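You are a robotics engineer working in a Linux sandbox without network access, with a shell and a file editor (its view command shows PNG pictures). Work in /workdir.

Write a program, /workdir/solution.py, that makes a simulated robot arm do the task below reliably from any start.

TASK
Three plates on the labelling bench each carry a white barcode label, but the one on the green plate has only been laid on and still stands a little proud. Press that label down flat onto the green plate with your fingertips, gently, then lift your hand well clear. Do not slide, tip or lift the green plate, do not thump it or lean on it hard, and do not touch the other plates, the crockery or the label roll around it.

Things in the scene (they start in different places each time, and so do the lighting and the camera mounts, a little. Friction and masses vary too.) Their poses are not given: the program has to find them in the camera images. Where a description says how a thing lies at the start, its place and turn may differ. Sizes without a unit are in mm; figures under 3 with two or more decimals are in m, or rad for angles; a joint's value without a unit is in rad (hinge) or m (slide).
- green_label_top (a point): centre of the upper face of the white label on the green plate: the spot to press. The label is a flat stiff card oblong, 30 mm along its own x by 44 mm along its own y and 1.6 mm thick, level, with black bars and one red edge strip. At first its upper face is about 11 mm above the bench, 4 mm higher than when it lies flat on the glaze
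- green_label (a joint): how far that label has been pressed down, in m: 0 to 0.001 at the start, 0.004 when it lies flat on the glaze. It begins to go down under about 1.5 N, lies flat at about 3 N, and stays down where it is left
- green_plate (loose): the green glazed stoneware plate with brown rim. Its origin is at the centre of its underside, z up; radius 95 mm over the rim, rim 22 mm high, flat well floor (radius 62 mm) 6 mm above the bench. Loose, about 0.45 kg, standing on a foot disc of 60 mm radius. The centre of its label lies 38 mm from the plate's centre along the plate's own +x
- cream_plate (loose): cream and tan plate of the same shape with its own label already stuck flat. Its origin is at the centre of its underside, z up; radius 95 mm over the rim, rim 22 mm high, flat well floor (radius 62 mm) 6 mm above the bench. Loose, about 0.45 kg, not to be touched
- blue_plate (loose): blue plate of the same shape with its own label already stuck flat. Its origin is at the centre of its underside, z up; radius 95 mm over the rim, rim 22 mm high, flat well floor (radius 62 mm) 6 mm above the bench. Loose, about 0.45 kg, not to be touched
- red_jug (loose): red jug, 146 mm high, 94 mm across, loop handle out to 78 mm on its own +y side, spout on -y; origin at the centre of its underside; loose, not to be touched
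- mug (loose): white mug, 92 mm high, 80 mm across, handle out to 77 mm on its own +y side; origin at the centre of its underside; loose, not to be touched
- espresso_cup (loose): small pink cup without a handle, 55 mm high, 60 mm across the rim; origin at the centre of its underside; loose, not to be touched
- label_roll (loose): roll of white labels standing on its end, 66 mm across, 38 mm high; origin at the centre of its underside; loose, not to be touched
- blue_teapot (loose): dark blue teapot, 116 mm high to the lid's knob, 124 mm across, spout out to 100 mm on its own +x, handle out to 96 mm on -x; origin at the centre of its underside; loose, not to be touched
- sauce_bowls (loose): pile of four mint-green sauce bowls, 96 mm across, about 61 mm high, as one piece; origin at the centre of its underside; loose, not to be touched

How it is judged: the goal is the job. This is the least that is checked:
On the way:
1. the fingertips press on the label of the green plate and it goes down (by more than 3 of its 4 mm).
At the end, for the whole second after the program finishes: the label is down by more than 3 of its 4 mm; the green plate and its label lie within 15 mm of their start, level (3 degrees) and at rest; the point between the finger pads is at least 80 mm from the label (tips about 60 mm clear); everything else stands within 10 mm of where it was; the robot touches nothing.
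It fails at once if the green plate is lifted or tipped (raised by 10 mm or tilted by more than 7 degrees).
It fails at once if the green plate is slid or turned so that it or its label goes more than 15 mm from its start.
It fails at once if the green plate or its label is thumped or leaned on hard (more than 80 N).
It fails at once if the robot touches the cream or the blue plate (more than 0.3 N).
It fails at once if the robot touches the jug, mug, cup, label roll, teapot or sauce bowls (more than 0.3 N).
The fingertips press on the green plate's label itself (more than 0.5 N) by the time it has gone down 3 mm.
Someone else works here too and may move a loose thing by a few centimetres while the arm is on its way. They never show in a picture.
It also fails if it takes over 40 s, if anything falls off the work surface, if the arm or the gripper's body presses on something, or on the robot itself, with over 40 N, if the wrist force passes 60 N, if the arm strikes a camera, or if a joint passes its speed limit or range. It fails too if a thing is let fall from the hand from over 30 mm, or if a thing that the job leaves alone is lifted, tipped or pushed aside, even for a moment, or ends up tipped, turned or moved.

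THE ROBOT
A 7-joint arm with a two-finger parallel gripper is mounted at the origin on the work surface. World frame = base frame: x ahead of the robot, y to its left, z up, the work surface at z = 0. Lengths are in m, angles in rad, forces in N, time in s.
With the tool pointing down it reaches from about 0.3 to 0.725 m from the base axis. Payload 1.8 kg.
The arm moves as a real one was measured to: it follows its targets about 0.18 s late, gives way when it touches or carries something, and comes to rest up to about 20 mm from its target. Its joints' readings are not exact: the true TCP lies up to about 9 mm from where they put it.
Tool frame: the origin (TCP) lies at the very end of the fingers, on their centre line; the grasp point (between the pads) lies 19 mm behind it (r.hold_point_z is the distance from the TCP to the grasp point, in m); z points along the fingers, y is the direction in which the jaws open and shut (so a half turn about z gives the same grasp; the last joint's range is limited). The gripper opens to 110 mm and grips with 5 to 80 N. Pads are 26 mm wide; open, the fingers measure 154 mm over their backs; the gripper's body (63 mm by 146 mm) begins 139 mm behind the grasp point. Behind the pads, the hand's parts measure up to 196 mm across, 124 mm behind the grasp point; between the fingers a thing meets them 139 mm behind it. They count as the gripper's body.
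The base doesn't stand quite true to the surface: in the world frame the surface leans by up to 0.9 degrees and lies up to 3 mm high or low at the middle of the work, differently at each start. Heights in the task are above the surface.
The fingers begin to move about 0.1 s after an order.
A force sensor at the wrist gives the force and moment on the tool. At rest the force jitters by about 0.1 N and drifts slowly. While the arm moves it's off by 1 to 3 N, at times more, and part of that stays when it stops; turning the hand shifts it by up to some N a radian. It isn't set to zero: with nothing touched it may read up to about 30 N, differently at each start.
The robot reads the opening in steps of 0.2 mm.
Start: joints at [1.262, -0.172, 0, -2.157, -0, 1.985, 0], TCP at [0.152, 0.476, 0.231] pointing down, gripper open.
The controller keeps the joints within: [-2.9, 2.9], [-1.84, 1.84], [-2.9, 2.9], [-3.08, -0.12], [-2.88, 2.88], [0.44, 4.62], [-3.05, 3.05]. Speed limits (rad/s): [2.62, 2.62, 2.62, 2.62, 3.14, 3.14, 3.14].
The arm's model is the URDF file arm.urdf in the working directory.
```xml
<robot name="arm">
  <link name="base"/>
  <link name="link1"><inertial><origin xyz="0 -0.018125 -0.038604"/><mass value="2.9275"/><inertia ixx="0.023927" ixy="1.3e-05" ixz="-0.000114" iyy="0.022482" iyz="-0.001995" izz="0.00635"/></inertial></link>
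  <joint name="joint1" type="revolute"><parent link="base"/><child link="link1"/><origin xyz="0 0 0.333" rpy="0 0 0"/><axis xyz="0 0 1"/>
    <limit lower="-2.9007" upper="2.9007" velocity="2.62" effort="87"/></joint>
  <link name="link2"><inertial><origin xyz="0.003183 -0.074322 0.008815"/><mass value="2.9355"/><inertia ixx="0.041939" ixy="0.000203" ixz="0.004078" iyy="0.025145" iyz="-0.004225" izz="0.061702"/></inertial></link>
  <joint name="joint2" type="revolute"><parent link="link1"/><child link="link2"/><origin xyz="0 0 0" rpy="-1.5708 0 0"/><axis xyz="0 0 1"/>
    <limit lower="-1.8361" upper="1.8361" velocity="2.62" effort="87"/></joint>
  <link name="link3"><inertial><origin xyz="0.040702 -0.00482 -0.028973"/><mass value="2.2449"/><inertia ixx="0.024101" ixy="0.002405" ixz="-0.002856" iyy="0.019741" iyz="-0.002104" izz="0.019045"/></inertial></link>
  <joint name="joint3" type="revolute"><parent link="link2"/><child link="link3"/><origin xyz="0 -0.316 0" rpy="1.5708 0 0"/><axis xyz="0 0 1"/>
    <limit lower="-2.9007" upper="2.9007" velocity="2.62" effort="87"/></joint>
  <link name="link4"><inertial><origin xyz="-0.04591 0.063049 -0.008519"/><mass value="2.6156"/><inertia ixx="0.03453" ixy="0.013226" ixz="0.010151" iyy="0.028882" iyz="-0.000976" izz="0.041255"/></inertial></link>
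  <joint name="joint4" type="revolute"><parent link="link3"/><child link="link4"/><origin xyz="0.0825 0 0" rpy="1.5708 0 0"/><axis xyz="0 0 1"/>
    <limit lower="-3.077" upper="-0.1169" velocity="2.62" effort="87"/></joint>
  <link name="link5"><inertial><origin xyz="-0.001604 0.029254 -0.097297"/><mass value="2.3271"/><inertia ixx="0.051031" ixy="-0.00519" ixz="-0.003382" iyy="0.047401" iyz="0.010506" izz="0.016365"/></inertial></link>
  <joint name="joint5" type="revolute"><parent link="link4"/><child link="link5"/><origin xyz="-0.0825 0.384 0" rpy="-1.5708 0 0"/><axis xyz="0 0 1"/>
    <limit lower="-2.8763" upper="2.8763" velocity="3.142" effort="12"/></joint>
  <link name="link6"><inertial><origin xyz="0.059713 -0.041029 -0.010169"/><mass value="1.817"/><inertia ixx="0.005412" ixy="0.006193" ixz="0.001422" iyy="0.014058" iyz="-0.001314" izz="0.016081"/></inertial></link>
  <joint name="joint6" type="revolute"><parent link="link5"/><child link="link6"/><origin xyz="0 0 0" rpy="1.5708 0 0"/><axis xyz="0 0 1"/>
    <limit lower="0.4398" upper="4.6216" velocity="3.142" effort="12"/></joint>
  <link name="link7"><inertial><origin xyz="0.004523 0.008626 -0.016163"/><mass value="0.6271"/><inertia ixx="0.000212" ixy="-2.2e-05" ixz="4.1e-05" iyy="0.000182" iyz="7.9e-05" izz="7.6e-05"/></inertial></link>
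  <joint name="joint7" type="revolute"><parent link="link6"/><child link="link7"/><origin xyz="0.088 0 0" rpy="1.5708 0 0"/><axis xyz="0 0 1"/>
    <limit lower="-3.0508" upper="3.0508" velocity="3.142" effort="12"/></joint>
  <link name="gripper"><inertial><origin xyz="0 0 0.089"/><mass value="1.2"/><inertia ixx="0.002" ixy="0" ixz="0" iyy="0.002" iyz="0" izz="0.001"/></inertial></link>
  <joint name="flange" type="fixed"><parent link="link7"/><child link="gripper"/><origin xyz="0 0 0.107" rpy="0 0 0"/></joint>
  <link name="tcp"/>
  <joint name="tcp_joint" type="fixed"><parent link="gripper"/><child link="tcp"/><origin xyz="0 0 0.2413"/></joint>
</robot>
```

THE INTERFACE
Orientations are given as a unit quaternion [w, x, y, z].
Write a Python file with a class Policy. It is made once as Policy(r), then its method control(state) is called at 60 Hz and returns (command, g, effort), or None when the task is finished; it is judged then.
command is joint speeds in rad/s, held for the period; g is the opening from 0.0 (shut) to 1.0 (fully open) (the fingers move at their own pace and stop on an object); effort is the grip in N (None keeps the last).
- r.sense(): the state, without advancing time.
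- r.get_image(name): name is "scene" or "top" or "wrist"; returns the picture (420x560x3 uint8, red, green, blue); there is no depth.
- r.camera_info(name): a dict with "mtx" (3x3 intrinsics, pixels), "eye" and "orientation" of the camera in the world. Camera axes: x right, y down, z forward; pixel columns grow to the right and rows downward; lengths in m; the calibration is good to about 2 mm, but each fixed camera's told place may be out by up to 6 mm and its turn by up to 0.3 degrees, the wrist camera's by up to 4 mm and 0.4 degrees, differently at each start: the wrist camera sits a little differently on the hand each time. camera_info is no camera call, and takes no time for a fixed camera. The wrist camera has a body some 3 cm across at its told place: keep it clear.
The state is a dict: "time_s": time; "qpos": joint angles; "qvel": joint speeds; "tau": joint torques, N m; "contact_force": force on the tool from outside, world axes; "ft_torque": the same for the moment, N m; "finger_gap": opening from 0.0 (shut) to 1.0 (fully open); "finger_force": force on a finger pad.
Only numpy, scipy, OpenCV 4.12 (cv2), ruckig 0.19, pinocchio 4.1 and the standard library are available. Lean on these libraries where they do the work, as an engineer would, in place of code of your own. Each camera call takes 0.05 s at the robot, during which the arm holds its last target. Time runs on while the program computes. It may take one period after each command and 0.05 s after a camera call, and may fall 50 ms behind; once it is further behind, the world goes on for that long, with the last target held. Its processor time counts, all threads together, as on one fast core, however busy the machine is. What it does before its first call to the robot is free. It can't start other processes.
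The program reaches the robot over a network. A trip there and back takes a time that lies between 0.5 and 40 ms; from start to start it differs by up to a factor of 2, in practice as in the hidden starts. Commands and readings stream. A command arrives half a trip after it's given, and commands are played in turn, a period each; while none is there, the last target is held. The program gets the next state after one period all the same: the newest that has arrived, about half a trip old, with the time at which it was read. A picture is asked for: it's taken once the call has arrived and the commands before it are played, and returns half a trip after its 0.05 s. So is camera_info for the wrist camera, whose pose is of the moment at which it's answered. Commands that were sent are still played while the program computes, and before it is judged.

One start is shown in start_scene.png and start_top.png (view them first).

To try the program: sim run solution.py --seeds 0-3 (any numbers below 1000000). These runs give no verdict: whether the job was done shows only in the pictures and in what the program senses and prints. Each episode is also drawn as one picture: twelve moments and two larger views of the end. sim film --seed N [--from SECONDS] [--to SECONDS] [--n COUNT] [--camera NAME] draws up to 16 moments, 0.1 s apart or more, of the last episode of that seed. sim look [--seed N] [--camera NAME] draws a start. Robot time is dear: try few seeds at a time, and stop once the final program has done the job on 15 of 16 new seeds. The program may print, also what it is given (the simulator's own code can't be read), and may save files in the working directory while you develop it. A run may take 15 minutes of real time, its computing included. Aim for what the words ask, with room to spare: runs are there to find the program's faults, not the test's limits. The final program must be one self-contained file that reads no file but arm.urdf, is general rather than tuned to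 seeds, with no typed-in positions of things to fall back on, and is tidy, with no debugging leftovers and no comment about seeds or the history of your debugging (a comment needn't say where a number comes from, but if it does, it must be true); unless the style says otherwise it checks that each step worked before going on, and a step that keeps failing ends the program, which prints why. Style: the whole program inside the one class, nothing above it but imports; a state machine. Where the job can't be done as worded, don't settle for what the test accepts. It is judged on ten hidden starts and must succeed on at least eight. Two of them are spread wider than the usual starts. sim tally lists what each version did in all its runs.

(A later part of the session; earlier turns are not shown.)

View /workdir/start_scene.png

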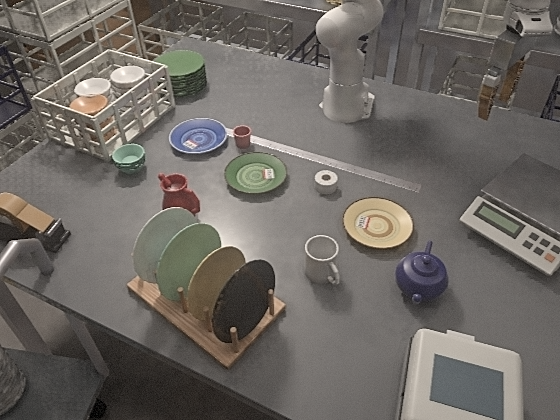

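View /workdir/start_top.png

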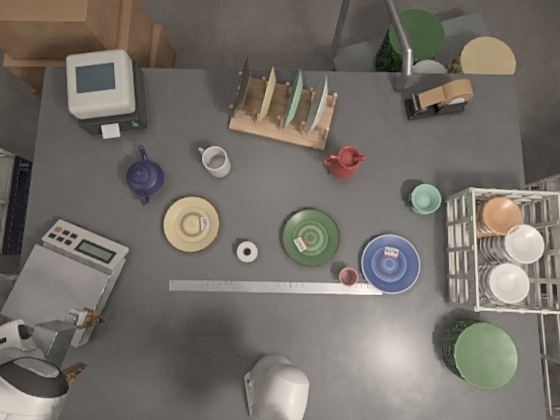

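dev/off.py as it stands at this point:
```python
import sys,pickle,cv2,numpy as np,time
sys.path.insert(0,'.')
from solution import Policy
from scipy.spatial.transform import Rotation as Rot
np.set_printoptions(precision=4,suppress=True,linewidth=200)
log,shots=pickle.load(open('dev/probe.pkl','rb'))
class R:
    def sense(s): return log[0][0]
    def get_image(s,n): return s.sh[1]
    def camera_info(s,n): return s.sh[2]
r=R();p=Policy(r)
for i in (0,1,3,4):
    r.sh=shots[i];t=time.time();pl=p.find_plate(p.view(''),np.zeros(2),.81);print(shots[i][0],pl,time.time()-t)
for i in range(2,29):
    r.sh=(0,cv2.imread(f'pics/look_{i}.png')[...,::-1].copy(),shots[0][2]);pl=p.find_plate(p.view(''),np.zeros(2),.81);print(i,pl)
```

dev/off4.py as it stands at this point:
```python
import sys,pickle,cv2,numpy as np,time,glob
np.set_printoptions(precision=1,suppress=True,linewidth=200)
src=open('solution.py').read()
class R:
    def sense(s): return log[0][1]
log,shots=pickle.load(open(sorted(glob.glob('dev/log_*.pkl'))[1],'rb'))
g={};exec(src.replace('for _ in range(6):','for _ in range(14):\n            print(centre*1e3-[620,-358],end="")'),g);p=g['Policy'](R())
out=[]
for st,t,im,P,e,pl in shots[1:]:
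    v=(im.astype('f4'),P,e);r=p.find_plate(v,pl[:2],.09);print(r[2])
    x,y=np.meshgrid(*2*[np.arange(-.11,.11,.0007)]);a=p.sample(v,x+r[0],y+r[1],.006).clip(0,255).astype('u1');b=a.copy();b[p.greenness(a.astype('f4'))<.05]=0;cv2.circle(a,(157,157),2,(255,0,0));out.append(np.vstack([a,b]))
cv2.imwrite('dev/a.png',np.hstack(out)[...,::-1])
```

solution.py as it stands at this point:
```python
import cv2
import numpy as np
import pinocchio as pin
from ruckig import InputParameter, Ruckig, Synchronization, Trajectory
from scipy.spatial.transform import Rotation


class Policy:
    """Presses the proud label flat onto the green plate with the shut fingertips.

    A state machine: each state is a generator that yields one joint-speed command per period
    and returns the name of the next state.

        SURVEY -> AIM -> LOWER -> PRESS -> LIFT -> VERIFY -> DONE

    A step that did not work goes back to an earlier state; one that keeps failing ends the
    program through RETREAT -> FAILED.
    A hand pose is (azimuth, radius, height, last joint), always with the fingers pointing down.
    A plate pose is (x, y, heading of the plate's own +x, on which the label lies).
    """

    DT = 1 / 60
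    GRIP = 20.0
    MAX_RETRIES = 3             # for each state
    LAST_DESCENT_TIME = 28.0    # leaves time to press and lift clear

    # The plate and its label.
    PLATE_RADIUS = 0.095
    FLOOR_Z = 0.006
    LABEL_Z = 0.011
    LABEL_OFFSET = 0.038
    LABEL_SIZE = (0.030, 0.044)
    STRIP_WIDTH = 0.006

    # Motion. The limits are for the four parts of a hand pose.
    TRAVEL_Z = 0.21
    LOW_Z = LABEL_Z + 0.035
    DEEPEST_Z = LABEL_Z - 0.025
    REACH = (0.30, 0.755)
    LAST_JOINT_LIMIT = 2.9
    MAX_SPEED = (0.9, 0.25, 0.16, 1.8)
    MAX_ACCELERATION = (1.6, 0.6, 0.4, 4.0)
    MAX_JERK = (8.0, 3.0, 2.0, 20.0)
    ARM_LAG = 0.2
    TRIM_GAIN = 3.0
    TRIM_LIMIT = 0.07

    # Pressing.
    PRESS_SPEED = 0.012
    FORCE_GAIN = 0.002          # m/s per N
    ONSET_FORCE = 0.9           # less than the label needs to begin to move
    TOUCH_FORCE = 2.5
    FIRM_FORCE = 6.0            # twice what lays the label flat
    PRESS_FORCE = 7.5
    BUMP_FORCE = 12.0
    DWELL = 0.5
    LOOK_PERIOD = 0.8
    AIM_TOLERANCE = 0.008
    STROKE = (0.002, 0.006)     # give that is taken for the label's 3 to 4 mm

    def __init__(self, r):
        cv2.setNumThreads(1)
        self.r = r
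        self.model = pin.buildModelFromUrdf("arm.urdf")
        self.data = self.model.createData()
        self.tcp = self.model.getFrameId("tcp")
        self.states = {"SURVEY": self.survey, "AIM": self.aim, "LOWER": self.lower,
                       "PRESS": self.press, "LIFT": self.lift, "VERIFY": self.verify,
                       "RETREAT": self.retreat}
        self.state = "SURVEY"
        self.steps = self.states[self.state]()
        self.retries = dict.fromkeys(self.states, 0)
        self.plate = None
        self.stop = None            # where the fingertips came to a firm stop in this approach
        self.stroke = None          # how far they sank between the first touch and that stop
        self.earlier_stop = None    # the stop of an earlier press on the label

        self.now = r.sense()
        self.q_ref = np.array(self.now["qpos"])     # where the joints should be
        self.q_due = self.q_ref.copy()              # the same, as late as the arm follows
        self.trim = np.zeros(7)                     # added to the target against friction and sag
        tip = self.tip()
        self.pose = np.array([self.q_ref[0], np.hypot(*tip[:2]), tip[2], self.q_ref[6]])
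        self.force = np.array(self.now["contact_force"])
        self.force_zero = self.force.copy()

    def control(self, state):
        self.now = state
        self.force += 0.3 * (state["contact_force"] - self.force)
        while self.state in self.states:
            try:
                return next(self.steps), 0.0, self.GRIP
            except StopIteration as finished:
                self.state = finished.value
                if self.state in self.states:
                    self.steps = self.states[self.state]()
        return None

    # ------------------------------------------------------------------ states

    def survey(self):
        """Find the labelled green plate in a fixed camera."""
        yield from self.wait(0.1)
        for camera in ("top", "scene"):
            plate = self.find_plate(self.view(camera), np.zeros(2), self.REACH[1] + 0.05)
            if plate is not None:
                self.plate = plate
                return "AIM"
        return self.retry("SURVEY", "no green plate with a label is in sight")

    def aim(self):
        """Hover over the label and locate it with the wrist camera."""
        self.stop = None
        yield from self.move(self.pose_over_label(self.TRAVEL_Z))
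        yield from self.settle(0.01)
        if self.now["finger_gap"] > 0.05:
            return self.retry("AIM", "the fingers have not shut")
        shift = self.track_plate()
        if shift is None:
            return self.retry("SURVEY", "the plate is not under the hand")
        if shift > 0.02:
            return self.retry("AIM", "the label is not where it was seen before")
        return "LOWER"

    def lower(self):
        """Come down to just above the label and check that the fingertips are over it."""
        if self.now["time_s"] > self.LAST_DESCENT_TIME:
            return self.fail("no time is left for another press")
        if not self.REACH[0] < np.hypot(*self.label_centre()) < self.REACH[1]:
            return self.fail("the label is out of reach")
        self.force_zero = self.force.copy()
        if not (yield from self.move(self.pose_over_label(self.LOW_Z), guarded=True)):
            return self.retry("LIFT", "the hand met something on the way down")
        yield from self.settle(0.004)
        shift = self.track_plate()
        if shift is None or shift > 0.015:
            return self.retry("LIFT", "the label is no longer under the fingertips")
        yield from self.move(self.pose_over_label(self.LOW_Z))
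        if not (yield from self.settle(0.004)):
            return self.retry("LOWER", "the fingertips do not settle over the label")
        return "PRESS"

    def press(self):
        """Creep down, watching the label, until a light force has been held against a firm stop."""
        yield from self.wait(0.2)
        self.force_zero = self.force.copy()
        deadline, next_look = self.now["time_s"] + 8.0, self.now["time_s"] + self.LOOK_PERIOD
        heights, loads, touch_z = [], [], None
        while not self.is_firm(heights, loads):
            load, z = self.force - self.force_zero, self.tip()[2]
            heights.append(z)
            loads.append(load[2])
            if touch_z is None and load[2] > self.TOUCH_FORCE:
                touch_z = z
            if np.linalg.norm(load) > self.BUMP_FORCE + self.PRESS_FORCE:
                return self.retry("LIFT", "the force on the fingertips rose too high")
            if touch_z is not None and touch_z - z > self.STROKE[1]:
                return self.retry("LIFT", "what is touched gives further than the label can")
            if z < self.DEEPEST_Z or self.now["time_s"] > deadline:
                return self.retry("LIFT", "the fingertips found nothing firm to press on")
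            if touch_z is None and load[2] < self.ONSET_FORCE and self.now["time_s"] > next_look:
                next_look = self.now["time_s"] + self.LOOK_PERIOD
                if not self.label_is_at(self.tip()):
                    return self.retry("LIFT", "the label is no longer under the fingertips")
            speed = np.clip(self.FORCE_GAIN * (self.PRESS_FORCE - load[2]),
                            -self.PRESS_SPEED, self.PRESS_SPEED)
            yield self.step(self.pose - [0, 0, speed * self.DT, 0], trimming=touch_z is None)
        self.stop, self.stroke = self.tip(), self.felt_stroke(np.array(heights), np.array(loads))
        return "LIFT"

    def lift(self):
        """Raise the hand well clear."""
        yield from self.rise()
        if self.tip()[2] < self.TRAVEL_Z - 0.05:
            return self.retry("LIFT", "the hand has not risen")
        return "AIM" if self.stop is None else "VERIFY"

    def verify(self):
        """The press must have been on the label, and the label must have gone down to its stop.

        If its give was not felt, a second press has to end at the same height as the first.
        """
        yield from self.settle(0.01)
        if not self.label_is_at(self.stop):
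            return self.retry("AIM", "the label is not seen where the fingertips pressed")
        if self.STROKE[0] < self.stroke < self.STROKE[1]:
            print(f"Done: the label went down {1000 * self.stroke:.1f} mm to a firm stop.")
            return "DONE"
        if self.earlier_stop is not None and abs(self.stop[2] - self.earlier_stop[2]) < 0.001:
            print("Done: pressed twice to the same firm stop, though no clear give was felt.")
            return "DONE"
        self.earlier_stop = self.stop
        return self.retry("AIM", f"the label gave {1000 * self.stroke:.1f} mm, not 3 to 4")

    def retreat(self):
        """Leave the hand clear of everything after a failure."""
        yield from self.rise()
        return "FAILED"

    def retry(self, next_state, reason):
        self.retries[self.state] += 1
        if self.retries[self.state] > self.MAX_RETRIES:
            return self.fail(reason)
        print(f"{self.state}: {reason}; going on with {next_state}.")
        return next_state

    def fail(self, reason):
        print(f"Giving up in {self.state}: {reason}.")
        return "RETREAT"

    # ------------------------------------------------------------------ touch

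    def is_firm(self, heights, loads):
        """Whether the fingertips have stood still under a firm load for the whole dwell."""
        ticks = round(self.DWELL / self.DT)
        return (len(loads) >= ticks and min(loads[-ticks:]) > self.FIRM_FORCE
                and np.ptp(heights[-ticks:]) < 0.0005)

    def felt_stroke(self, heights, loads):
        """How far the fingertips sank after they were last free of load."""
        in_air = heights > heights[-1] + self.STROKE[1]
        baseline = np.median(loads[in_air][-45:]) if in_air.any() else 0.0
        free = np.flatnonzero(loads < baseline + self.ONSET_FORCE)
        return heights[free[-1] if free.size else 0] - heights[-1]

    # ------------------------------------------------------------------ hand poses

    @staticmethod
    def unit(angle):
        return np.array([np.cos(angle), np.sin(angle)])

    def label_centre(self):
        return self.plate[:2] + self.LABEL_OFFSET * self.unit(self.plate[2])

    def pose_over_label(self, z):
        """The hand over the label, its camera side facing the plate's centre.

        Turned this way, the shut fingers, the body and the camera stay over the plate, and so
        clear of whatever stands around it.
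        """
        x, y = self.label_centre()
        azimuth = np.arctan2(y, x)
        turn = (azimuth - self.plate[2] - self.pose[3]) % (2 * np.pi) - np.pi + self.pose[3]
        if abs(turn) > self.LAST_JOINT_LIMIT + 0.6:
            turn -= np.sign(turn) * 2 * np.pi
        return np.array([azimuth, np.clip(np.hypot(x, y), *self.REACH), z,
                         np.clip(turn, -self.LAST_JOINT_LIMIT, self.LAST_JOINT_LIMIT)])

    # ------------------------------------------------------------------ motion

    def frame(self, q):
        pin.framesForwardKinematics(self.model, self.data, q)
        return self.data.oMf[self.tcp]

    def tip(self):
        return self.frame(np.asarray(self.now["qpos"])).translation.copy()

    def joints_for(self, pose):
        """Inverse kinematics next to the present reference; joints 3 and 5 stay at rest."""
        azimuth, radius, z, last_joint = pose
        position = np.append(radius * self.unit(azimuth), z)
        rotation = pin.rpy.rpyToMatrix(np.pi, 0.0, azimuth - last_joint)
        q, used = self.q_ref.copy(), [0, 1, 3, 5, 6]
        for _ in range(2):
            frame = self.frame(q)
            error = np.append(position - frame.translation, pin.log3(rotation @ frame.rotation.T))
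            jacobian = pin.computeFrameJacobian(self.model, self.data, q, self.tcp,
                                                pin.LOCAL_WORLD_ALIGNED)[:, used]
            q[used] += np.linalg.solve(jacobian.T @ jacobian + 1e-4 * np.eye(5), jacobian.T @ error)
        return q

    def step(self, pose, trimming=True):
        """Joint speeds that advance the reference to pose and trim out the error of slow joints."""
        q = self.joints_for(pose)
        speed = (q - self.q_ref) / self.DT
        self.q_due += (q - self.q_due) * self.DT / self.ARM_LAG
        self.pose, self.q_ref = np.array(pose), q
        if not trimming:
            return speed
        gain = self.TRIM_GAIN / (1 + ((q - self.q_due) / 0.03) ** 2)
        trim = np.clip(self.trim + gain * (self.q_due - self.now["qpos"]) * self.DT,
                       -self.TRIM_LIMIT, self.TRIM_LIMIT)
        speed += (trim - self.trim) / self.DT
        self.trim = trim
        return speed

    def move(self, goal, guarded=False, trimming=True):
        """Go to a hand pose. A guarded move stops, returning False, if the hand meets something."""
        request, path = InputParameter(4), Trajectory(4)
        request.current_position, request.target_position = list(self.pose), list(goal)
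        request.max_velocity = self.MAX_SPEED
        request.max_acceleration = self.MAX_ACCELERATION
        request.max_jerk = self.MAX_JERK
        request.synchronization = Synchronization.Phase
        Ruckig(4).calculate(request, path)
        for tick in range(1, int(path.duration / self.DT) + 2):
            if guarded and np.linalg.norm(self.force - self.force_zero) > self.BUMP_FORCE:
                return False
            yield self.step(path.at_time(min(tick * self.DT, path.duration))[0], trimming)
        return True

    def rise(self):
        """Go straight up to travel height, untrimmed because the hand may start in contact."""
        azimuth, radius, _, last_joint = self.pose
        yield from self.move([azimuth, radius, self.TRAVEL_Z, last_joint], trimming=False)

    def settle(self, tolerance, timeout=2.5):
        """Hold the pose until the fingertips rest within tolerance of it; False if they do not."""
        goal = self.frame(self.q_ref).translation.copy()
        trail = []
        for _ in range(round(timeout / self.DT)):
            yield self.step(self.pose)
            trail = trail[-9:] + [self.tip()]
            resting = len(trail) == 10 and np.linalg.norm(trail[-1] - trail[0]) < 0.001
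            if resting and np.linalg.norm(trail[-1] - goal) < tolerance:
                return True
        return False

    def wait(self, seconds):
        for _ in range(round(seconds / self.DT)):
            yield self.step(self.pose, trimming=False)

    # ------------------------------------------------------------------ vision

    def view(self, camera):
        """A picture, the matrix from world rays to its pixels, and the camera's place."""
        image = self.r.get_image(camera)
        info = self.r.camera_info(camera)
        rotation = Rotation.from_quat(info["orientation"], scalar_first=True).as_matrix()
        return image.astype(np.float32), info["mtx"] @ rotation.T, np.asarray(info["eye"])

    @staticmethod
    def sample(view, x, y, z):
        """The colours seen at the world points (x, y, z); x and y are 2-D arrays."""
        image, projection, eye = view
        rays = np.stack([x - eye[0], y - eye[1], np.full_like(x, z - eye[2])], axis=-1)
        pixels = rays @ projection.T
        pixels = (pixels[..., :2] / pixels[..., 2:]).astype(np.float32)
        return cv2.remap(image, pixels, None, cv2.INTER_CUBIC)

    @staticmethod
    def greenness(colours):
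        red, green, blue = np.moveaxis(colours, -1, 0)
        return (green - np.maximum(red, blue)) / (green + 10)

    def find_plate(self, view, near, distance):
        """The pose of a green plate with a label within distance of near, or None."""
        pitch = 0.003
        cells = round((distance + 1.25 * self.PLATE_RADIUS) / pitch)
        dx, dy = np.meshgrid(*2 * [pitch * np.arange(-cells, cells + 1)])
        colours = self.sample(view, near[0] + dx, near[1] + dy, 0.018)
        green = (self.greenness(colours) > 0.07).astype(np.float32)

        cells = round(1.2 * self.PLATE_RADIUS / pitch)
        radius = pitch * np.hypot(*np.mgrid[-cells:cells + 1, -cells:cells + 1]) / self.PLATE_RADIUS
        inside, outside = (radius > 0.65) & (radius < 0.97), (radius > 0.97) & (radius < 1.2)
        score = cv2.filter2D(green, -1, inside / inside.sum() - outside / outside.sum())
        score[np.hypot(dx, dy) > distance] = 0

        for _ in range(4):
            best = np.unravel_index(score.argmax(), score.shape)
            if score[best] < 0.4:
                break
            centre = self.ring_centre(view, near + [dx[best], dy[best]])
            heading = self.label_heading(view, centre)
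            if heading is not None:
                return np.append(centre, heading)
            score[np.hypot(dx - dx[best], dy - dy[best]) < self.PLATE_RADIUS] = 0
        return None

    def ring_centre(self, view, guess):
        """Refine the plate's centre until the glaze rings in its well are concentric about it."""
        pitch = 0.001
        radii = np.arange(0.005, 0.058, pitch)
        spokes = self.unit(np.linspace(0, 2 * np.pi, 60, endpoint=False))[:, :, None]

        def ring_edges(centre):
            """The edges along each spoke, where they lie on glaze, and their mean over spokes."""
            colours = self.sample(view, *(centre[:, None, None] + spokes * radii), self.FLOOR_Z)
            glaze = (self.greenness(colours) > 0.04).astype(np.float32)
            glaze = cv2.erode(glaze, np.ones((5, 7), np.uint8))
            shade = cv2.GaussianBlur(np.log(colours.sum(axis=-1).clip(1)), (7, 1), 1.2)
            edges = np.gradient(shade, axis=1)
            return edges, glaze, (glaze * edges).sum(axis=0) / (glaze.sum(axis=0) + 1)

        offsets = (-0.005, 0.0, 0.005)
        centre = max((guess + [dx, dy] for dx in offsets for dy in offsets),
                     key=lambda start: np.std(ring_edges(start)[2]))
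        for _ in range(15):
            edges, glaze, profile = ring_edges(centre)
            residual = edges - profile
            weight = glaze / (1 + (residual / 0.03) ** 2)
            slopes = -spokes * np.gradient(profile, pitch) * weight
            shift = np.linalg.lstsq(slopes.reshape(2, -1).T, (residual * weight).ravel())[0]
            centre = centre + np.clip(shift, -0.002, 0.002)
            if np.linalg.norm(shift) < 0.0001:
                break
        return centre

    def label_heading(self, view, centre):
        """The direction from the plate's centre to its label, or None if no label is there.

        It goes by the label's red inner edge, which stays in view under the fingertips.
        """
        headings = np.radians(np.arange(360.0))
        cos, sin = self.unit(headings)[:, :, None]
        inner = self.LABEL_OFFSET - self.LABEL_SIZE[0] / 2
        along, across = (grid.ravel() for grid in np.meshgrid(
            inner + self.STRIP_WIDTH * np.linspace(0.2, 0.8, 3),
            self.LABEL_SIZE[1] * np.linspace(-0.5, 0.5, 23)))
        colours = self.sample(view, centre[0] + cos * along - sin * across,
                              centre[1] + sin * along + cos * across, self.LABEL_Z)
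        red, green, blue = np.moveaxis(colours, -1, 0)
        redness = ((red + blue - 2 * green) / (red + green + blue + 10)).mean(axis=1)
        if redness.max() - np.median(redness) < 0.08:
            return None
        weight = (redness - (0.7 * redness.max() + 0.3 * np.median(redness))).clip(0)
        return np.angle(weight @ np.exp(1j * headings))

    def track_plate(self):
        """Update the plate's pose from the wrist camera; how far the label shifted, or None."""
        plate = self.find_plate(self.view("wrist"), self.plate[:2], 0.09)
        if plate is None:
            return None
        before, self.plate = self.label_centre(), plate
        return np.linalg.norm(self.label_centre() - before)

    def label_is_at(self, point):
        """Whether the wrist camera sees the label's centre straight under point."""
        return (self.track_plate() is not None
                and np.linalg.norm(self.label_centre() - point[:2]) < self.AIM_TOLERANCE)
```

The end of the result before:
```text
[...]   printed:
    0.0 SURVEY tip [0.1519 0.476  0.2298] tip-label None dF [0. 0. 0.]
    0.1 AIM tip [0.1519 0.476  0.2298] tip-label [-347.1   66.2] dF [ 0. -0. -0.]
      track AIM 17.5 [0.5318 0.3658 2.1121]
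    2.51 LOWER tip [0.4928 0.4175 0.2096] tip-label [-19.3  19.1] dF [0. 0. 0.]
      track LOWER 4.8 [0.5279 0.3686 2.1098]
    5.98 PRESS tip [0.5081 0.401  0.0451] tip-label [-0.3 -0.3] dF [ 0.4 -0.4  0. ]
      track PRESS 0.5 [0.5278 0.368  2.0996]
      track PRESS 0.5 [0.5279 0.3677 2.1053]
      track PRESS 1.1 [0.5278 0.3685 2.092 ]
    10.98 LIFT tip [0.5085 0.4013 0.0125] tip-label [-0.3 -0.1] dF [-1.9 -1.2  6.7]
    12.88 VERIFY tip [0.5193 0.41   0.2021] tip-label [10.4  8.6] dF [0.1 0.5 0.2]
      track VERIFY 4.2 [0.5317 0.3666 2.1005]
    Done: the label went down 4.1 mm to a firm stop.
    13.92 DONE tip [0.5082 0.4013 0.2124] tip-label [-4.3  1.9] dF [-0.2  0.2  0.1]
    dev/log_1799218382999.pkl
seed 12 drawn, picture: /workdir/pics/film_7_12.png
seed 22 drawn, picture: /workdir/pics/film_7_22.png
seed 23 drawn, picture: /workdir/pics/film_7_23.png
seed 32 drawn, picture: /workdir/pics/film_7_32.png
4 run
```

```bash
cd /workdir; cat > dev/off5.py <<'E'
import sys,pickle,cv2,numpy as np,time,glob
np.set_printoptions(precision=1,suppress=True,linewidth=200)
src=open('solution.py').read()
class R:
    def sense(s): return log[0][1]
S=[]
for n in sorted(glob.glob('dev/old/log_*.pkl')+glob.glob('dev/log_*.pkl')):
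    log,shots=pickle.load(open(n,'rb')); S+=shots[1:]
def mk(s):
    g={};exec(s,g);return g['Policy'](R())
ref=mk(src.replace('(-0.005, 0.0, 0.005)','(0.0,)').replace('range(15)','range(30)').replace('< 0.0001','< 0.00001'))
V={'cur':src,'r44':src.replace('0.005, 0.058','0.005, 0.046'),'sel40':src.replace('ring_edges(start)[2])','ring_edges(start)[2][:35])'),
 'sel30':src.replace('ring_edges(start)[2])','ring_edges(start)[2][:28])'),
 'r47_5x5':src.replace('0.005, 0.058','0.005, 0.047').replace('(-0.005, 0.0, 0.005)','np.linspace(-.007,.007,5)'),
 'sel40_5x5':src.replace('ring_edges(start)[2])','ring_edges(start)[2][:35])').replace('(-0.005, 0.0, 0.005)','np.linspace(-.007,.007,5)')}
T=[]
for st,t,im,P,e,pl in S:
    v=(im.astype('f4'),P,e);T.append((v,ref.find_plate(v,pl[:2],.09)))
for k,s in V.items():
    p=mk(s);t=time.time();E=[]
    for v,tr in T:
        E.append([np.linalg.norm(p.ring_centre(v,tr[:2]+d*p.unit(a))-tr[:2])*1e3 for d in (0,.004,.007,.009) for a in np.arange(6)*1.047+.3])
    E=np.array(E).reshape(len(T),4,6);print(k,'bad',(E>1).sum((0,2)),'of',len(T)*6,'med',np.median(E),(time.time()-t)/E.size)
E
python3 dev/off5.py; sim film --seed 22 --from 7 --to 14 --n 8 --camera scene;  sim film --seed 22 --from 7 --to 14 --n 8 --camera wrist
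```

```text
cur bad [ 0 18 21 25] of 174 med 0.022306076971302522 0.005143532122688732
r44 bad [6 6 6 6] of 174 med 0.06412551408329012 0.006821148354431678
sel40 bad [ 6 10  6 11] of 174 med 0.020246963003390038 0.0063021898954764176
sel30 bad [6 6 5 7] of 174 med 0.019079948350601943 0.0069567797512843695
r47_5x5 bad [6 6 6 6] of 174 med 0.0556290357803826 0.011213418396039941
sel40_5x5 bad [6 6 6 6] of 174 med 0.020837848197436892 0.010714224357714599
picture: /workdir/pics/part_0_22.png
picture: /workdir/pics/part_1_22.png
```

```bash
cd /workdir; sed -i 's/np.arange(0.005, 0.058, pitch)/np.arange(0.005, 0.046, pitch)/' solution.py; cat >> dev/off5.py <<'E'
for i,(v,tr) in enumerate(T):
    if E[i].max()>1: print(i,S[i][0],tr*1e3,p.ring_centre(v,tr[:2])*1e3)
E
sed -i "s/^ref=mk(src/ref=mk(src.replace('0.046','0.058')/; s/^for k,s in V.items():/for k,s in list(V.items())[:1]:/" dev/off5.py; python3 dev/off5.py; python3 dev/off.py | head -8;python3 dev/off.py | grep -c None
```

View /workdir/pics/part_0_22.png

View /workdir/pics/part_1_22.png

```text
cur bad [6 6 6 6] of 174 med 0.06412551408329012 0.006376396308000061
25 VERIFY [  625.9  -367.2 -2732.8] [ 621.  -358.5]
top [0.6057 0.0628 2.4454] 0.13030481338500977
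scene [0.6072 0.0662 2.4495] 0.09939169883728027
wrist [0.6123 0.0595 2.4515] 0.10237455368041992
wrist [0.6122 0.0604 2.4539] 0.08242154121398926
2 [0.488 0.111 2.563]
3 [ 0.4403  0.3112 -2.4984]
4 [0.6057 0.0628 2.4454]
5 [ 0.4421 -0.2625 -2.5922]
0
```

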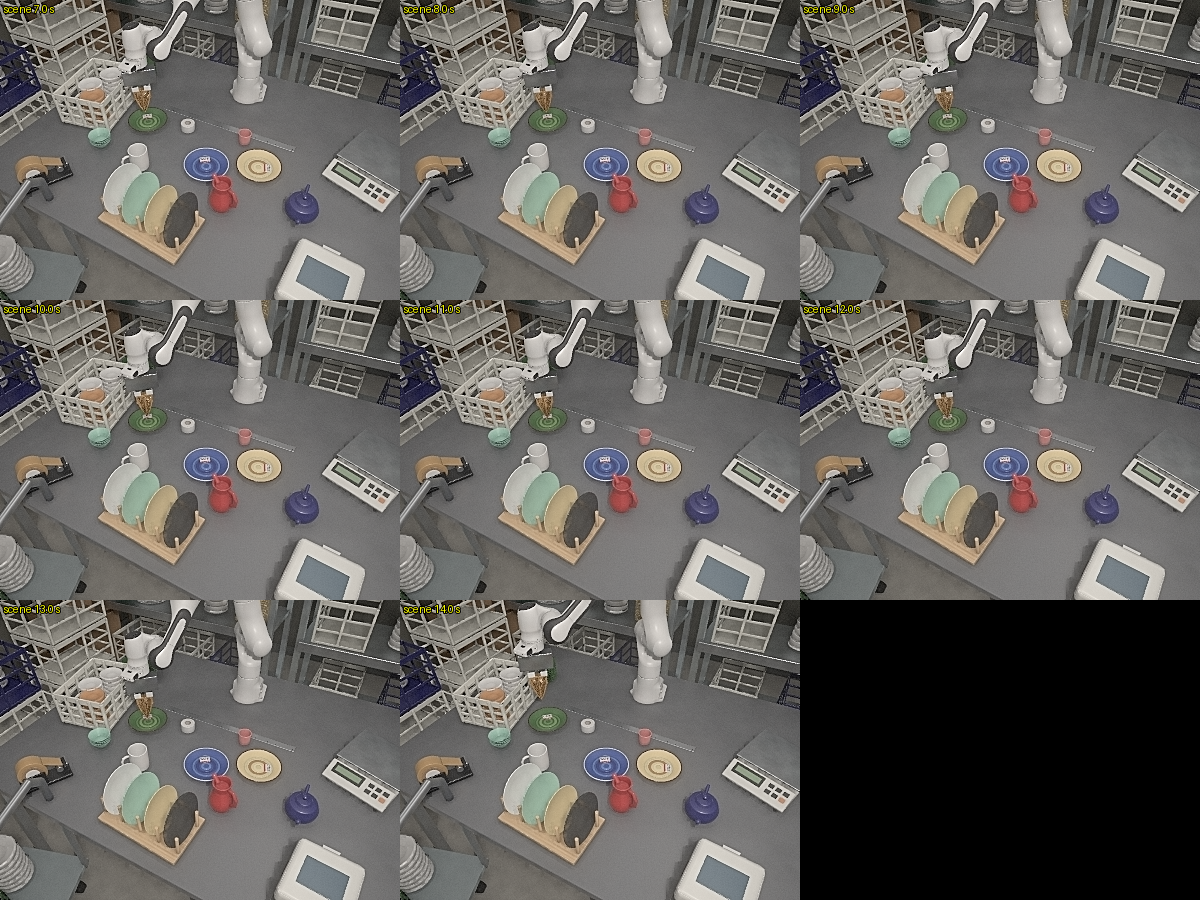

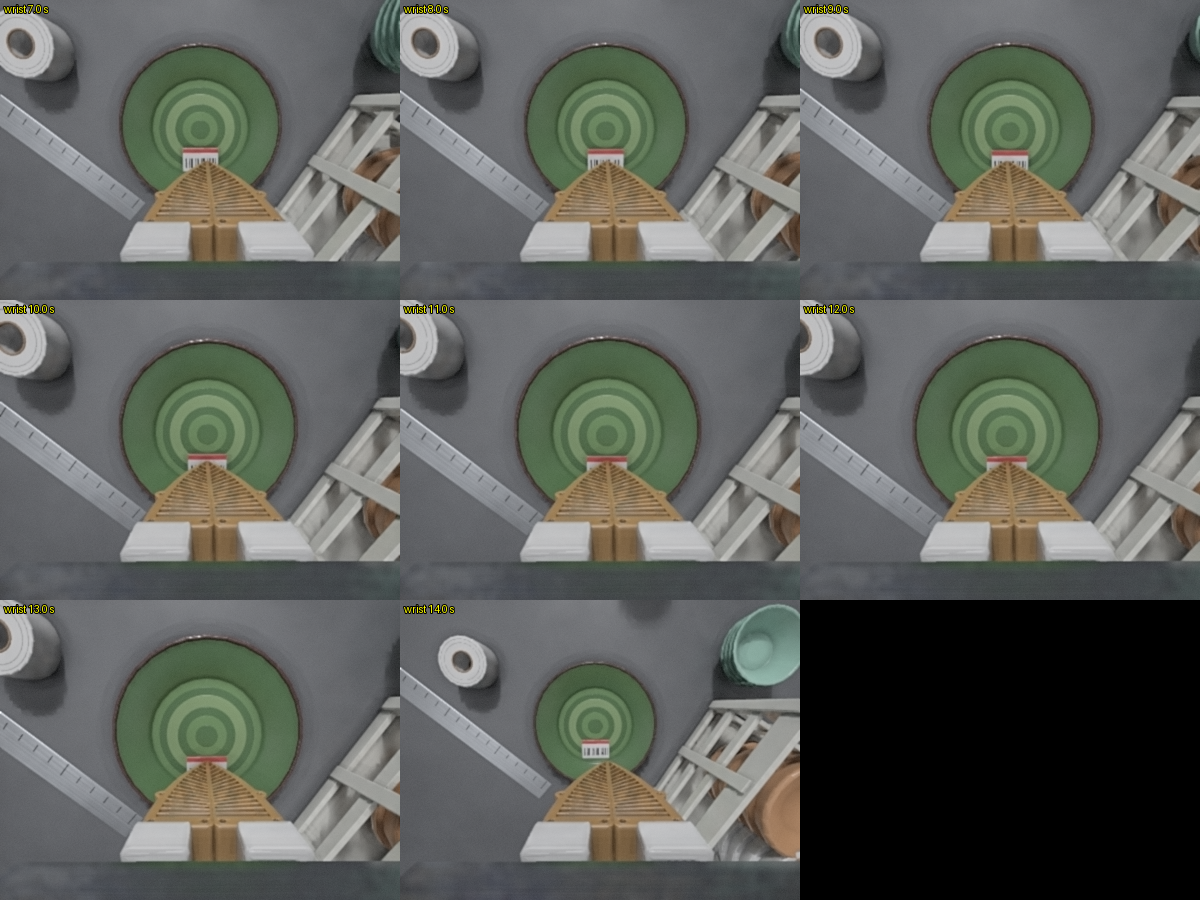

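```bash
cd /workdir; python3 - <<'E'
s=open('solution.py').read()
s=s.replace("    AIM_TOLERANCE = 0.008\n","")
s=s.replace("self.label_is_at(self.tip())","self.label_is_at(self.tip(), 0.008)").replace("self.label_is_at(self.stop)","self.label_is_at(self.stop, 0.012)")
s=s.replace("def label_is_at(self, point):","def label_is_at(self, point, tolerance):").replace("< self.AIM_TOLERANCE","< tolerance")
s=s.replace("self.plate[:2], 0.09)","self.plate[:2], 0.12)").replace("LAST_DESCENT_TIME = 28.0","LAST_DESCENT_TIME = 27.0")
s=s.replace("""the body and the camera stay over the plate, and so
        clear of whatever stands around it.""","""the body and the camera stay about within the plate's
        outline, and so clear of whatever stands around it.""")
open('solution.py','w').write(s)
E
cat solution.py; sim run solution.py --seeds 100-103
```

```text
import cv2
import numpy as np
import pinocchio as pin
from ruckig import InputParameter, Ruckig, Synchronization, Trajectory
from scipy.spatial.transform import Rotation


class Policy:
    """Presses the proud label flat onto the green plate with the shut fingertips.

    A state machine: each state is a generator that yields one joint-speed command per period
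    and returns the name of the next state.

        SURVEY -> AIM -> LOWER -> PRESS -> LIFT -> VERIFY -> DONE

    A step that did not work goes back to an earlier state; one that keeps failing ends the
    program through RETREAT -> FAILED.
    A hand pose is (azimuth, radius, height, last joint), always with the fingers pointing down.
    A plate pose is (x, y, heading of the plate's own +x, on which the label lies).
    """

    DT = 1 / 60
    GRIP = 20.0
    MAX_RETRIES = 3             # for each state
    LAST_DESCENT_TIME = 27.0    # leaves time to press and lift clear

    # The plate and its label.
    PLATE_RADIUS = 0.095
    FLOOR_Z = 0.006
    LABEL_Z = 0.011
    LABEL_OFFSET = 0.038
    LABEL_SIZE = (0.030, 0.044)
    STRIP_WIDTH = 0.006

    # Motion. The limits are for the four parts of a hand pose.
    TRAVEL_Z = 0.21
    LOW_Z = LABEL_Z + 0.035
    DEEPEST_Z = LABEL_Z - 0.025
    REACH = (0.30, 0.755)
    LAST_JOINT_LIMIT = 2.9
    MAX_SPEED = (0.9, 0.25, 0.16, 1.8)
    MAX_ACCELERATION = (1.6, 0.6, 0.4, 4.0)
    MAX_JERK = (8.0, 3.0, 2.0, 20.0)
    ARM_LAG = 0.2
    TRIM_GAIN = 3.0
    TRIM_LIMIT = 0.07

    # Pressing.
    PRESS_SPEED = 0.012
    FORCE_GAIN = 0.002          # m/s per N
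    ONSET_FORCE = 0.9           # less than the label needs to begin to move
    TOUCH_FORCE = 2.5
    FIRM_FORCE = 6.0            # twice what lays the label flat
    PRESS_FORCE = 7.5
    BUMP_FORCE = 12.0
    DWELL = 0.5
    LOOK_PERIOD = 0.8
    STROKE = (0.002, 0.006)     # give that is taken for the label's 3 to 4 mm

    def __init__(self, r):
        cv2.setNumThreads(1)
        self.r = r
        self.model = pin.buildModelFromUrdf("arm.urdf")
        self.data = self.model.createData()
        self.tcp = self.model.getFrameId("tcp")
        self.states = {"SURVEY": self.survey, "AIM": self.aim, "LOWER": self.lower,
                       "PRESS": self.press, "LIFT": self.lift, "VERIFY": self.verify,
                       "RETREAT": self.retreat}
        self.state = "SURVEY"
        self.steps = self.states[self.state]()
        self.retries = dict.fromkeys(self.states, 0)
        self.plate = None
        self.stop = None            # where the fingertips came to a firm stop in this approach
        self.stroke = None          # how far they sank between the first touch and that stop
        self.earlier_stop = None    # the stop of an earlier press on the label

        self.now = r.sense()
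        self.q_ref = np.array(self.now["qpos"])     # where the joints should be
        self.q_due = self.q_ref.copy()              # the same, as late as the arm follows
        self.trim = np.zeros(7)                     # added to the target against friction and sag
        tip = self.tip()
        self.pose = np.array([self.q_ref[0], np.hypot(*tip[:2]), tip[2], self.q_ref[6]])
        self.force = np.array(self.now["contact_force"])
        self.force_zero = self.force.copy()

    def control(self, state):
        self.now = state
        self.force += 0.3 * (state["contact_force"] - self.force)
        while self.state in self.states:
            try:
                return next(self.steps), 0.0, self.GRIP
            except StopIteration as finished:
                self.state = finished.value
                if self.state in self.states:
                    self.steps = self.states[self.state]()
        return None

    # ------------------------------------------------------------------ states

    def survey(self):
        """Find the labelled green plate in a fixed camera."""
        yield from self.wait(0.1)
        for camera in ("top", "scene"):
            plate = self.find_plate(self.view(camera), np.zeros(2), self.REACH[1] + 0.05)
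            if plate is not None:
                self.plate = plate
                return "AIM"
        return self.retry("SURVEY", "no green plate with a label is in sight")

    def aim(self):
        """Hover over the label and locate it with the wrist camera."""
        self.stop = None
        yield from self.move(self.pose_over_label(self.TRAVEL_Z))
        yield from self.settle(0.01)
        if self.now["finger_gap"] > 0.05:
            return self.retry("AIM", "the fingers have not shut")
        shift = self.track_plate()
        if shift is None:
            return self.retry("SURVEY", "the plate is not under the hand")
        if shift > 0.02:
            return self.retry("AIM", "the label is not where it was seen before")
        return "LOWER"

    def lower(self):
        """Come down to just above the label and check that the fingertips are over it."""
        if self.now["time_s"] > self.LAST_DESCENT_TIME:
            return self.fail("no time is left for another press")
        if not self.REACH[0] < np.hypot(*self.label_centre()) < self.REACH[1]:
            return self.fail("the label is out of reach")
        self.force_zero = self.force.copy()
        if not (yield from self.move(self.pose_over_label(self.LOW_Z), guarded=True)):
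            return self.retry("LIFT", "the hand met something on the way down")
        yield from self.settle(0.004)
        shift = self.track_plate()
        if shift is None or shift > 0.015:
            return self.retry("LIFT", "the label is no longer under the fingertips")
        yield from self.move(self.pose_over_label(self.LOW_Z))
        if not (yield from self.settle(0.004)):
            return self.retry("LOWER", "the fingertips do not settle over the label")
        return "PRESS"

    def press(self):
        """Creep down, watching the label, until a light force has been held against a firm stop."""
        yield from self.wait(0.2)
        self.force_zero = self.force.copy()
        deadline, next_look = self.now["time_s"] + 8.0, self.now["time_s"] + self.LOOK_PERIOD
        heights, loads, touch_z = [], [], None
        while not self.is_firm(heights, loads):
            load, z = self.force - self.force_zero, self.tip()[2]
            heights.append(z)
            loads.append(load[2])
            if touch_z is None and load[2] > self.TOUCH_FORCE:
                touch_z = z
            if np.linalg.norm(load) > self.BUMP_FORCE + self.PRESS_FORCE:
                return self.retry("LIFT", "the force on the fingertips rose too high")
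            if touch_z is not None and touch_z - z > self.STROKE[1]:
                return self.retry("LIFT", "what is touched gives further than the label can")
            if z < self.DEEPEST_Z or self.now["time_s"] > deadline:
                return self.retry("LIFT", "the fingertips found nothing firm to press on")
            if touch_z is None and load[2] < self.ONSET_FORCE and self.now["time_s"] > next_look:
                next_look = self.now["time_s"] + self.LOOK_PERIOD
                if not self.label_is_at(self.tip(), 0.008):
                    return self.retry("LIFT", "the label is no longer under the fingertips")
            speed = np.clip(self.FORCE_GAIN * (self.PRESS_FORCE - load[2]),
                            -self.PRESS_SPEED, self.PRESS_SPEED)
            yield self.step(self.pose - [0, 0, speed * self.DT, 0], trimming=touch_z is None)
        self.stop, self.stroke = self.tip(), self.felt_stroke(np.array(heights), np.array(loads))
        return "LIFT"

    def lift(self):
        """Raise the hand well clear."""
        yield from self.rise()
        if self.tip()[2] < self.TRAVEL_Z - 0.05:
            return self.retry("LIFT", "the hand has not risen")
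        return "AIM" if self.stop is None else "VERIFY"

    def verify(self):
        """The press must have been on the label, and the label must have gone down to its stop.

        If its give was not felt, a second press has to end at the same height as the first.
        """
        yield from self.settle(0.01)
        if not self.label_is_at(self.stop, 0.012):
            return self.retry("AIM", "the label is not seen where the fingertips pressed")
        if self.STROKE[0] < self.stroke < self.STROKE[1]:
            print(f"Done: the label went down {1000 * self.stroke:.1f} mm to a firm stop.")
            return "DONE"
        if self.earlier_stop is not None and abs(self.stop[2] - self.earlier_stop[2]) < 0.001:
            print("Done: pressed twice to the same firm stop, though no clear give was felt.")
            return "DONE"
        self.earlier_stop = self.stop
        return self.retry("AIM", f"the label gave {1000 * self.stroke:.1f} mm, not 3 to 4")

    def retreat(self):
        """Leave the hand clear of everything after a failure."""
        yield from self.rise()
        return "FAILED"

    def retry(self, next_state, reason):
        self.retries[self.state] += 1
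        if self.retries[self.state] > self.MAX_RETRIES:
            return self.fail(reason)
        print(f"{self.state}: {reason}; going on with {next_state}.")
        return next_state

    def fail(self, reason):
        print(f"Giving up in {self.state}: {reason}.")
        return "RETREAT"

    # ------------------------------------------------------------------ touch

    def is_firm(self, heights, loads):
        """Whether the fingertips have stood still under a firm load for the whole dwell."""
        ticks = round(self.DWELL / self.DT)
        return (len(loads) >= ticks and min(loads[-ticks:]) > self.FIRM_FORCE
                and np.ptp(heights[-ticks:]) < 0.0005)

    def felt_stroke(self, heights, loads):
        """How far the fingertips sank after they were last free of load."""
        in_air = heights > heights[-1] + self.STROKE[1]
        baseline = np.median(loads[in_air][-45:]) if in_air.any() else 0.0
        free = np.flatnonzero(loads < baseline + self.ONSET_FORCE)
        return heights[free[-1] if free.size else 0] - heights[-1]

    # ------------------------------------------------------------------ hand poses

    @staticmethod
    def unit(angle):
        return np.array([np.cos(angle), np.sin(angle)])

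    def label_centre(self):
        return self.plate[:2] + self.LABEL_OFFSET * self.unit(self.plate[2])

    def pose_over_label(self, z):
        """The hand over the label, its camera side facing the plate's centre.

        Turned this way, the shut fingers, the body and the camera stay about within the plate's
        outline, and so clear of whatever stands around it.
        """
        x, y = self.label_centre()
        azimuth = np.arctan2(y, x)
        turn = (azimuth - self.plate[2] - self.pose[3]) % (2 * np.pi) - np.pi + self.pose[3]
        if abs(turn) > self.LAST_JOINT_LIMIT + 0.6:
            turn -= np.sign(turn) * 2 * np.pi
        return np.array([azimuth, np.clip(np.hypot(x, y), *self.REACH), z,
                         np.clip(turn, -self.LAST_JOINT_LIMIT, self.LAST_JOINT_LIMIT)])

    # ------------------------------------------------------------------ motion

    def frame(self, q):
        pin.framesForwardKinematics(self.model, self.data, q)
        return self.data.oMf[self.tcp]

    def tip(self):
        return self.frame(np.asarray(self.now["qpos"])).translation.copy()

    def joints_for(self, pose):
        """Inverse kinematics next to the present reference; joints 3 and 5 stay at rest."""
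        azimuth, radius, z, last_joint = pose
        position = np.append(radius * self.unit(azimuth), z)
        rotation = pin.rpy.rpyToMatrix(np.pi, 0.0, azimuth - last_joint)
        q, used = self.q_ref.copy(), [0, 1, 3, 5, 6]
        for _ in range(2):
            frame = self.frame(q)
            error = np.append(position - frame.translation, pin.log3(rotation @ frame.rotation.T))
            jacobian = pin.computeFrameJacobian(self.model, self.data, q, self.tcp,
                                                pin.LOCAL_WORLD_ALIGNED)[:, used]
            q[used] += np.linalg.solve(jacobian.T @ jacobian + 1e-4 * np.eye(5), jacobian.T @ error)
        return q

    def step(self, pose, trimming=True):
        """Joint speeds that advance the reference to pose and trim out the error of slow joints."""
        q = self.joints_for(pose)
        speed = (q - self.q_ref) / self.DT
        self.q_due += (q - self.q_due) * self.DT / self.ARM_LAG
        self.pose, self.q_ref = np.array(pose), q
        if not trimming:
            return speed
        gain = self.TRIM_GAIN / (1 + ((q - self.q_due) / 0.03) ** 2)
        trim = np.clip(self.trim + gain * (self.q_due - self.now["qpos"]) * self.DT,
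                       -self.TRIM_LIMIT, self.TRIM_LIMIT)
        speed += (trim - self.trim) / self.DT
        self.trim = trim
        return speed

    def move(self, goal, guarded=False, trimming=True):
        """Go to a hand pose. A guarded move stops, returning False, if the hand meets something."""
        request, path = InputParameter(4), Trajectory(4)
        request.current_position, request.target_position = list(self.pose), list(goal)
        request.max_velocity = self.MAX_SPEED
        request.max_acceleration = self.MAX_ACCELERATION
        request.max_jerk = self.MAX_JERK
        request.synchronization = Synchronization.Phase
        Ruckig(4).calculate(request, path)
        for tick in range(1, int(path.duration / self.DT) + 2):
            if guarded and np.linalg.norm(self.force - self.force_zero) > self.BUMP_FORCE:
                return False
            yield self.step(path.at_time(min(tick * self.DT, path.duration))[0], trimming)
        return True

    def rise(self):
        """Go straight up to travel height, untrimmed because the hand may start in contact."""
        azimuth, radius, _, last_joint = self.pose
        yield from self.move([azimuth, radius, self.TRAVEL_Z, last_joint], trimming=False)

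    def settle(self, tolerance, timeout=2.5):
        """Hold the pose until the fingertips rest within tolerance of it; False if they do not."""
        goal = self.frame(self.q_ref).translation.copy()
        trail = []
        for _ in range(round(timeout / self.DT)):
            yield self.step(self.pose)
            trail = trail[-9:] + [self.tip()]
            resting = len(trail) == 10 and np.linalg.norm(trail[-1] - trail[0]) < 0.001
            if resting and np.linalg.norm(trail[-1] - goal) < tolerance:
                return True
        return False

    def wait(self, seconds):
        for _ in range(round(seconds / self.DT)):
            yield self.step(self.pose, trimming=False)

    # ------------------------------------------------------------------ vision

    def view(self, camera):
        """A picture, the matrix from world rays to its pixels, and the camera's place."""
        image = self.r.get_image(camera)
        info = self.r.camera_info(camera)
        rotation = Rotation.from_quat(info["orientation"], scalar_first=True).as_matrix()
        return image.astype(np.float32), info["mtx"] @ rotation.T, np.asarray(info["eye"])

    @staticmethod
    def sample(view, x, y, z):
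        """The colours seen at the world points (x, y, z); x and y are 2-D arrays."""
        image, projection, eye = view
        rays = np.stack([x - eye[0], y - eye[1], np.full_like(x, z - eye[2])], axis=-1)
        pixels = rays @ projection.T
        pixels = (pixels[..., :2] / pixels[..., 2:]).astype(np.float32)
        return cv2.remap(image, pixels, None, cv2.INTER_CUBIC)

    @staticmethod
    def greenness(colours):
        red, green, blue = np.moveaxis(colours, -1, 0)
        return (green - np.maximum(red, blue)) / (green + 10)

    def find_plate(self, view, near, distance):
        """The pose of a green plate with a label within distance of near, or None."""
        pitch = 0.003
        cells = round((distance + 1.25 * self.PLATE_RADIUS) / pitch)
        dx, dy = np.meshgrid(*2 * [pitch * np.arange(-cells, cells + 1)])
        colours = self.sample(view, near[0] + dx, near[1] + dy, 0.018)
        green = (self.greenness(colours) > 0.07).astype(np.float32)

        cells = round(1.2 * self.PLATE_RADIUS / pitch)
        radius = pitch * np.hypot(*np.mgrid[-cells:cells + 1, -cells:cells + 1]) / self.PLATE_RADIUS
        inside, outside = (radius > 0.65) & (radius < 0.97), (radius > 0.97) & (radius < 1.2)
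        score = cv2.filter2D(green, -1, inside / inside.sum() - outside / outside.sum())
        score[np.hypot(dx, dy) > distance] = 0

        for _ in range(4):
            best = np.unravel_index(score.argmax(), score.shape)
            if score[best] < 0.4:
                break
            centre = self.ring_centre(view, near + [dx[best], dy[best]])
            heading = self.label_heading(view, centre)
            if heading is not None:
                return np.append(centre, heading)
            score[np.hypot(dx - dx[best], dy - dy[best]) < self.PLATE_RADIUS] = 0
        return None

    def ring_centre(self, view, guess):
        """Refine the plate's centre until the glaze rings in its well are concentric about it."""
        pitch = 0.001
        radii = np.arange(0.005, 0.046, pitch)
        spokes = self.unit(np.linspace(0, 2 * np.pi, 60, endpoint=False))[:, :, None]

        def ring_edges(centre):
            """The edges along each spoke, where they lie on glaze, and their mean over spokes."""
            colours = self.sample(view, *(centre[:, None, None] + spokes * radii), self.FLOOR_Z)
            glaze = (self.greenness(colours) > 0.04).astype(np.float32)
            glaze = cv2.erode(glaze, np.ones((5, 7), np.uint8))
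            shade = cv2.GaussianBlur(np.log(colours.sum(axis=-1).clip(1)), (7, 1), 1.2)
            edges = np.gradient(shade, axis=1)
            return edges, glaze, (glaze * edges).sum(axis=0) / (glaze.sum(axis=0) + 1)

        offsets = (-0.005, 0.0, 0.005)
        centre = max((guess + [dx, dy] for dx in offsets for dy in offsets),
                     key=lambda start: np.std(ring_edges(start)[2]))
        for _ in range(15):
            edges, glaze, profile = ring_edges(centre)
            residual = edges - profile
            weight = glaze / (1 + (residual / 0.03) ** 2)
            slopes = -spokes * np.gradient(profile, pitch) * weight
            shift = np.linalg.lstsq(slopes.reshape(2, -1).T, (residual * weight).ravel())[0]
            centre = centre + np.clip(shift, -0.002, 0.002)
            if np.linalg.norm(shift) < 0.0001:
                break
        return centre

    def label_heading(self, view, centre):
        """The direction from the plate's centre to its label, or None if no label is there.

        It goes by the label's red inner edge, which stays in view under the fingertips.
        """
        headings = np.radians(np.arange(360.0))
        cos, sin = self.unit(headings)[:, :, None]
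        inner = self.LABEL_OFFSET - self.LABEL_SIZE[0] / 2
        along, across = (grid.ravel() for grid in np.meshgrid(
            inner + self.STRIP_WIDTH * np.linspace(0.2, 0.8, 3),
            self.LABEL_SIZE[1] * np.linspace(-0.5, 0.5, 23)))
        colours = self.sample(view, centre[0] + cos * along - sin * across,
                              centre[1] + sin * along + cos * across, self.LABEL_Z)
        red, green, blue = np.moveaxis(colours, -1, 0)
        redness = ((red + blue - 2 * green) / (red + green + blue + 10)).mean(axis=1)
        if redness.max() - np.median(redness) < 0.08:
            return None
        weight = (redness - (0.7 * redness.max() + 0.3 * np.median(redness))).clip(0)
        return np.angle(weight @ np.exp(1j * headings))

    def track_plate(self):
        """Update the plate's pose from the wrist camera; how far the label shifted, or None."""
        plate = self.find_plate(self.view("wrist"), self.plate[:2], 0.12)
        if plate is None:
            return None
        before, self.plate = self.label_centre(), plate
        return np.linalg.norm(self.label_centre() - before)

    def label_is_at(self, point, tolerance):
        """Whether the wrist camera sees the label's centre straight under point."""
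        return (self.track_plate() is not None
                and np.linalg.norm(self.label_centre() - point[:2]) < tolerance)
seed 100: ran (15.17 s, 0.06 s of it while the program computed)
  peaks (forces smoothed over 0.04 s; joint_speed as a share of its limit): {'wrist_N': 7.67, 'joint_speed': 0.35}
  printed:
    Done: the label went down 4.0 mm to a firm stop.
seed 101: ran (16.75 s, 0.09 s of it while the program computed)
  peaks (forces smoothed over 0.04 s; joint_speed as a share of its limit): {'wrist_N': 7.03, 'joint_speed': 0.38}
  printed:
    Done: the label went down 3.3 mm to a firm stop.
seed 102: ran (16.7 s, 0.07 s of it while the program computed)
  peaks (forces smoothed over 0.04 s; joint_speed as a share of its limit): {'wrist_N': 6.97, 'joint_speed': 0.35}
  printed:
    Done: the label went down 3.8 mm to a firm stop.
seed 103: ran (16.97 s, 0.07 s of it while the program computed)
  peaks (forces smoothed over 0.04 s; joint_speed as a share of its limit): {'wrist_N': 7.08, 'joint_speed': 0.35}
  printed:
    Done: the label went down 4.2 mm to a firm stop.
seed 100 drawn, picture: /workdir/pics/film_11_100.png
seed 101 drawn, picture: /workdir/pics/film_11_101.png
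seed 102 drawn, picture: /workdir/pics/film_11_102.png
seed 103 drawn, picture: /workdir/pics/film_11_103.png
4 run
```

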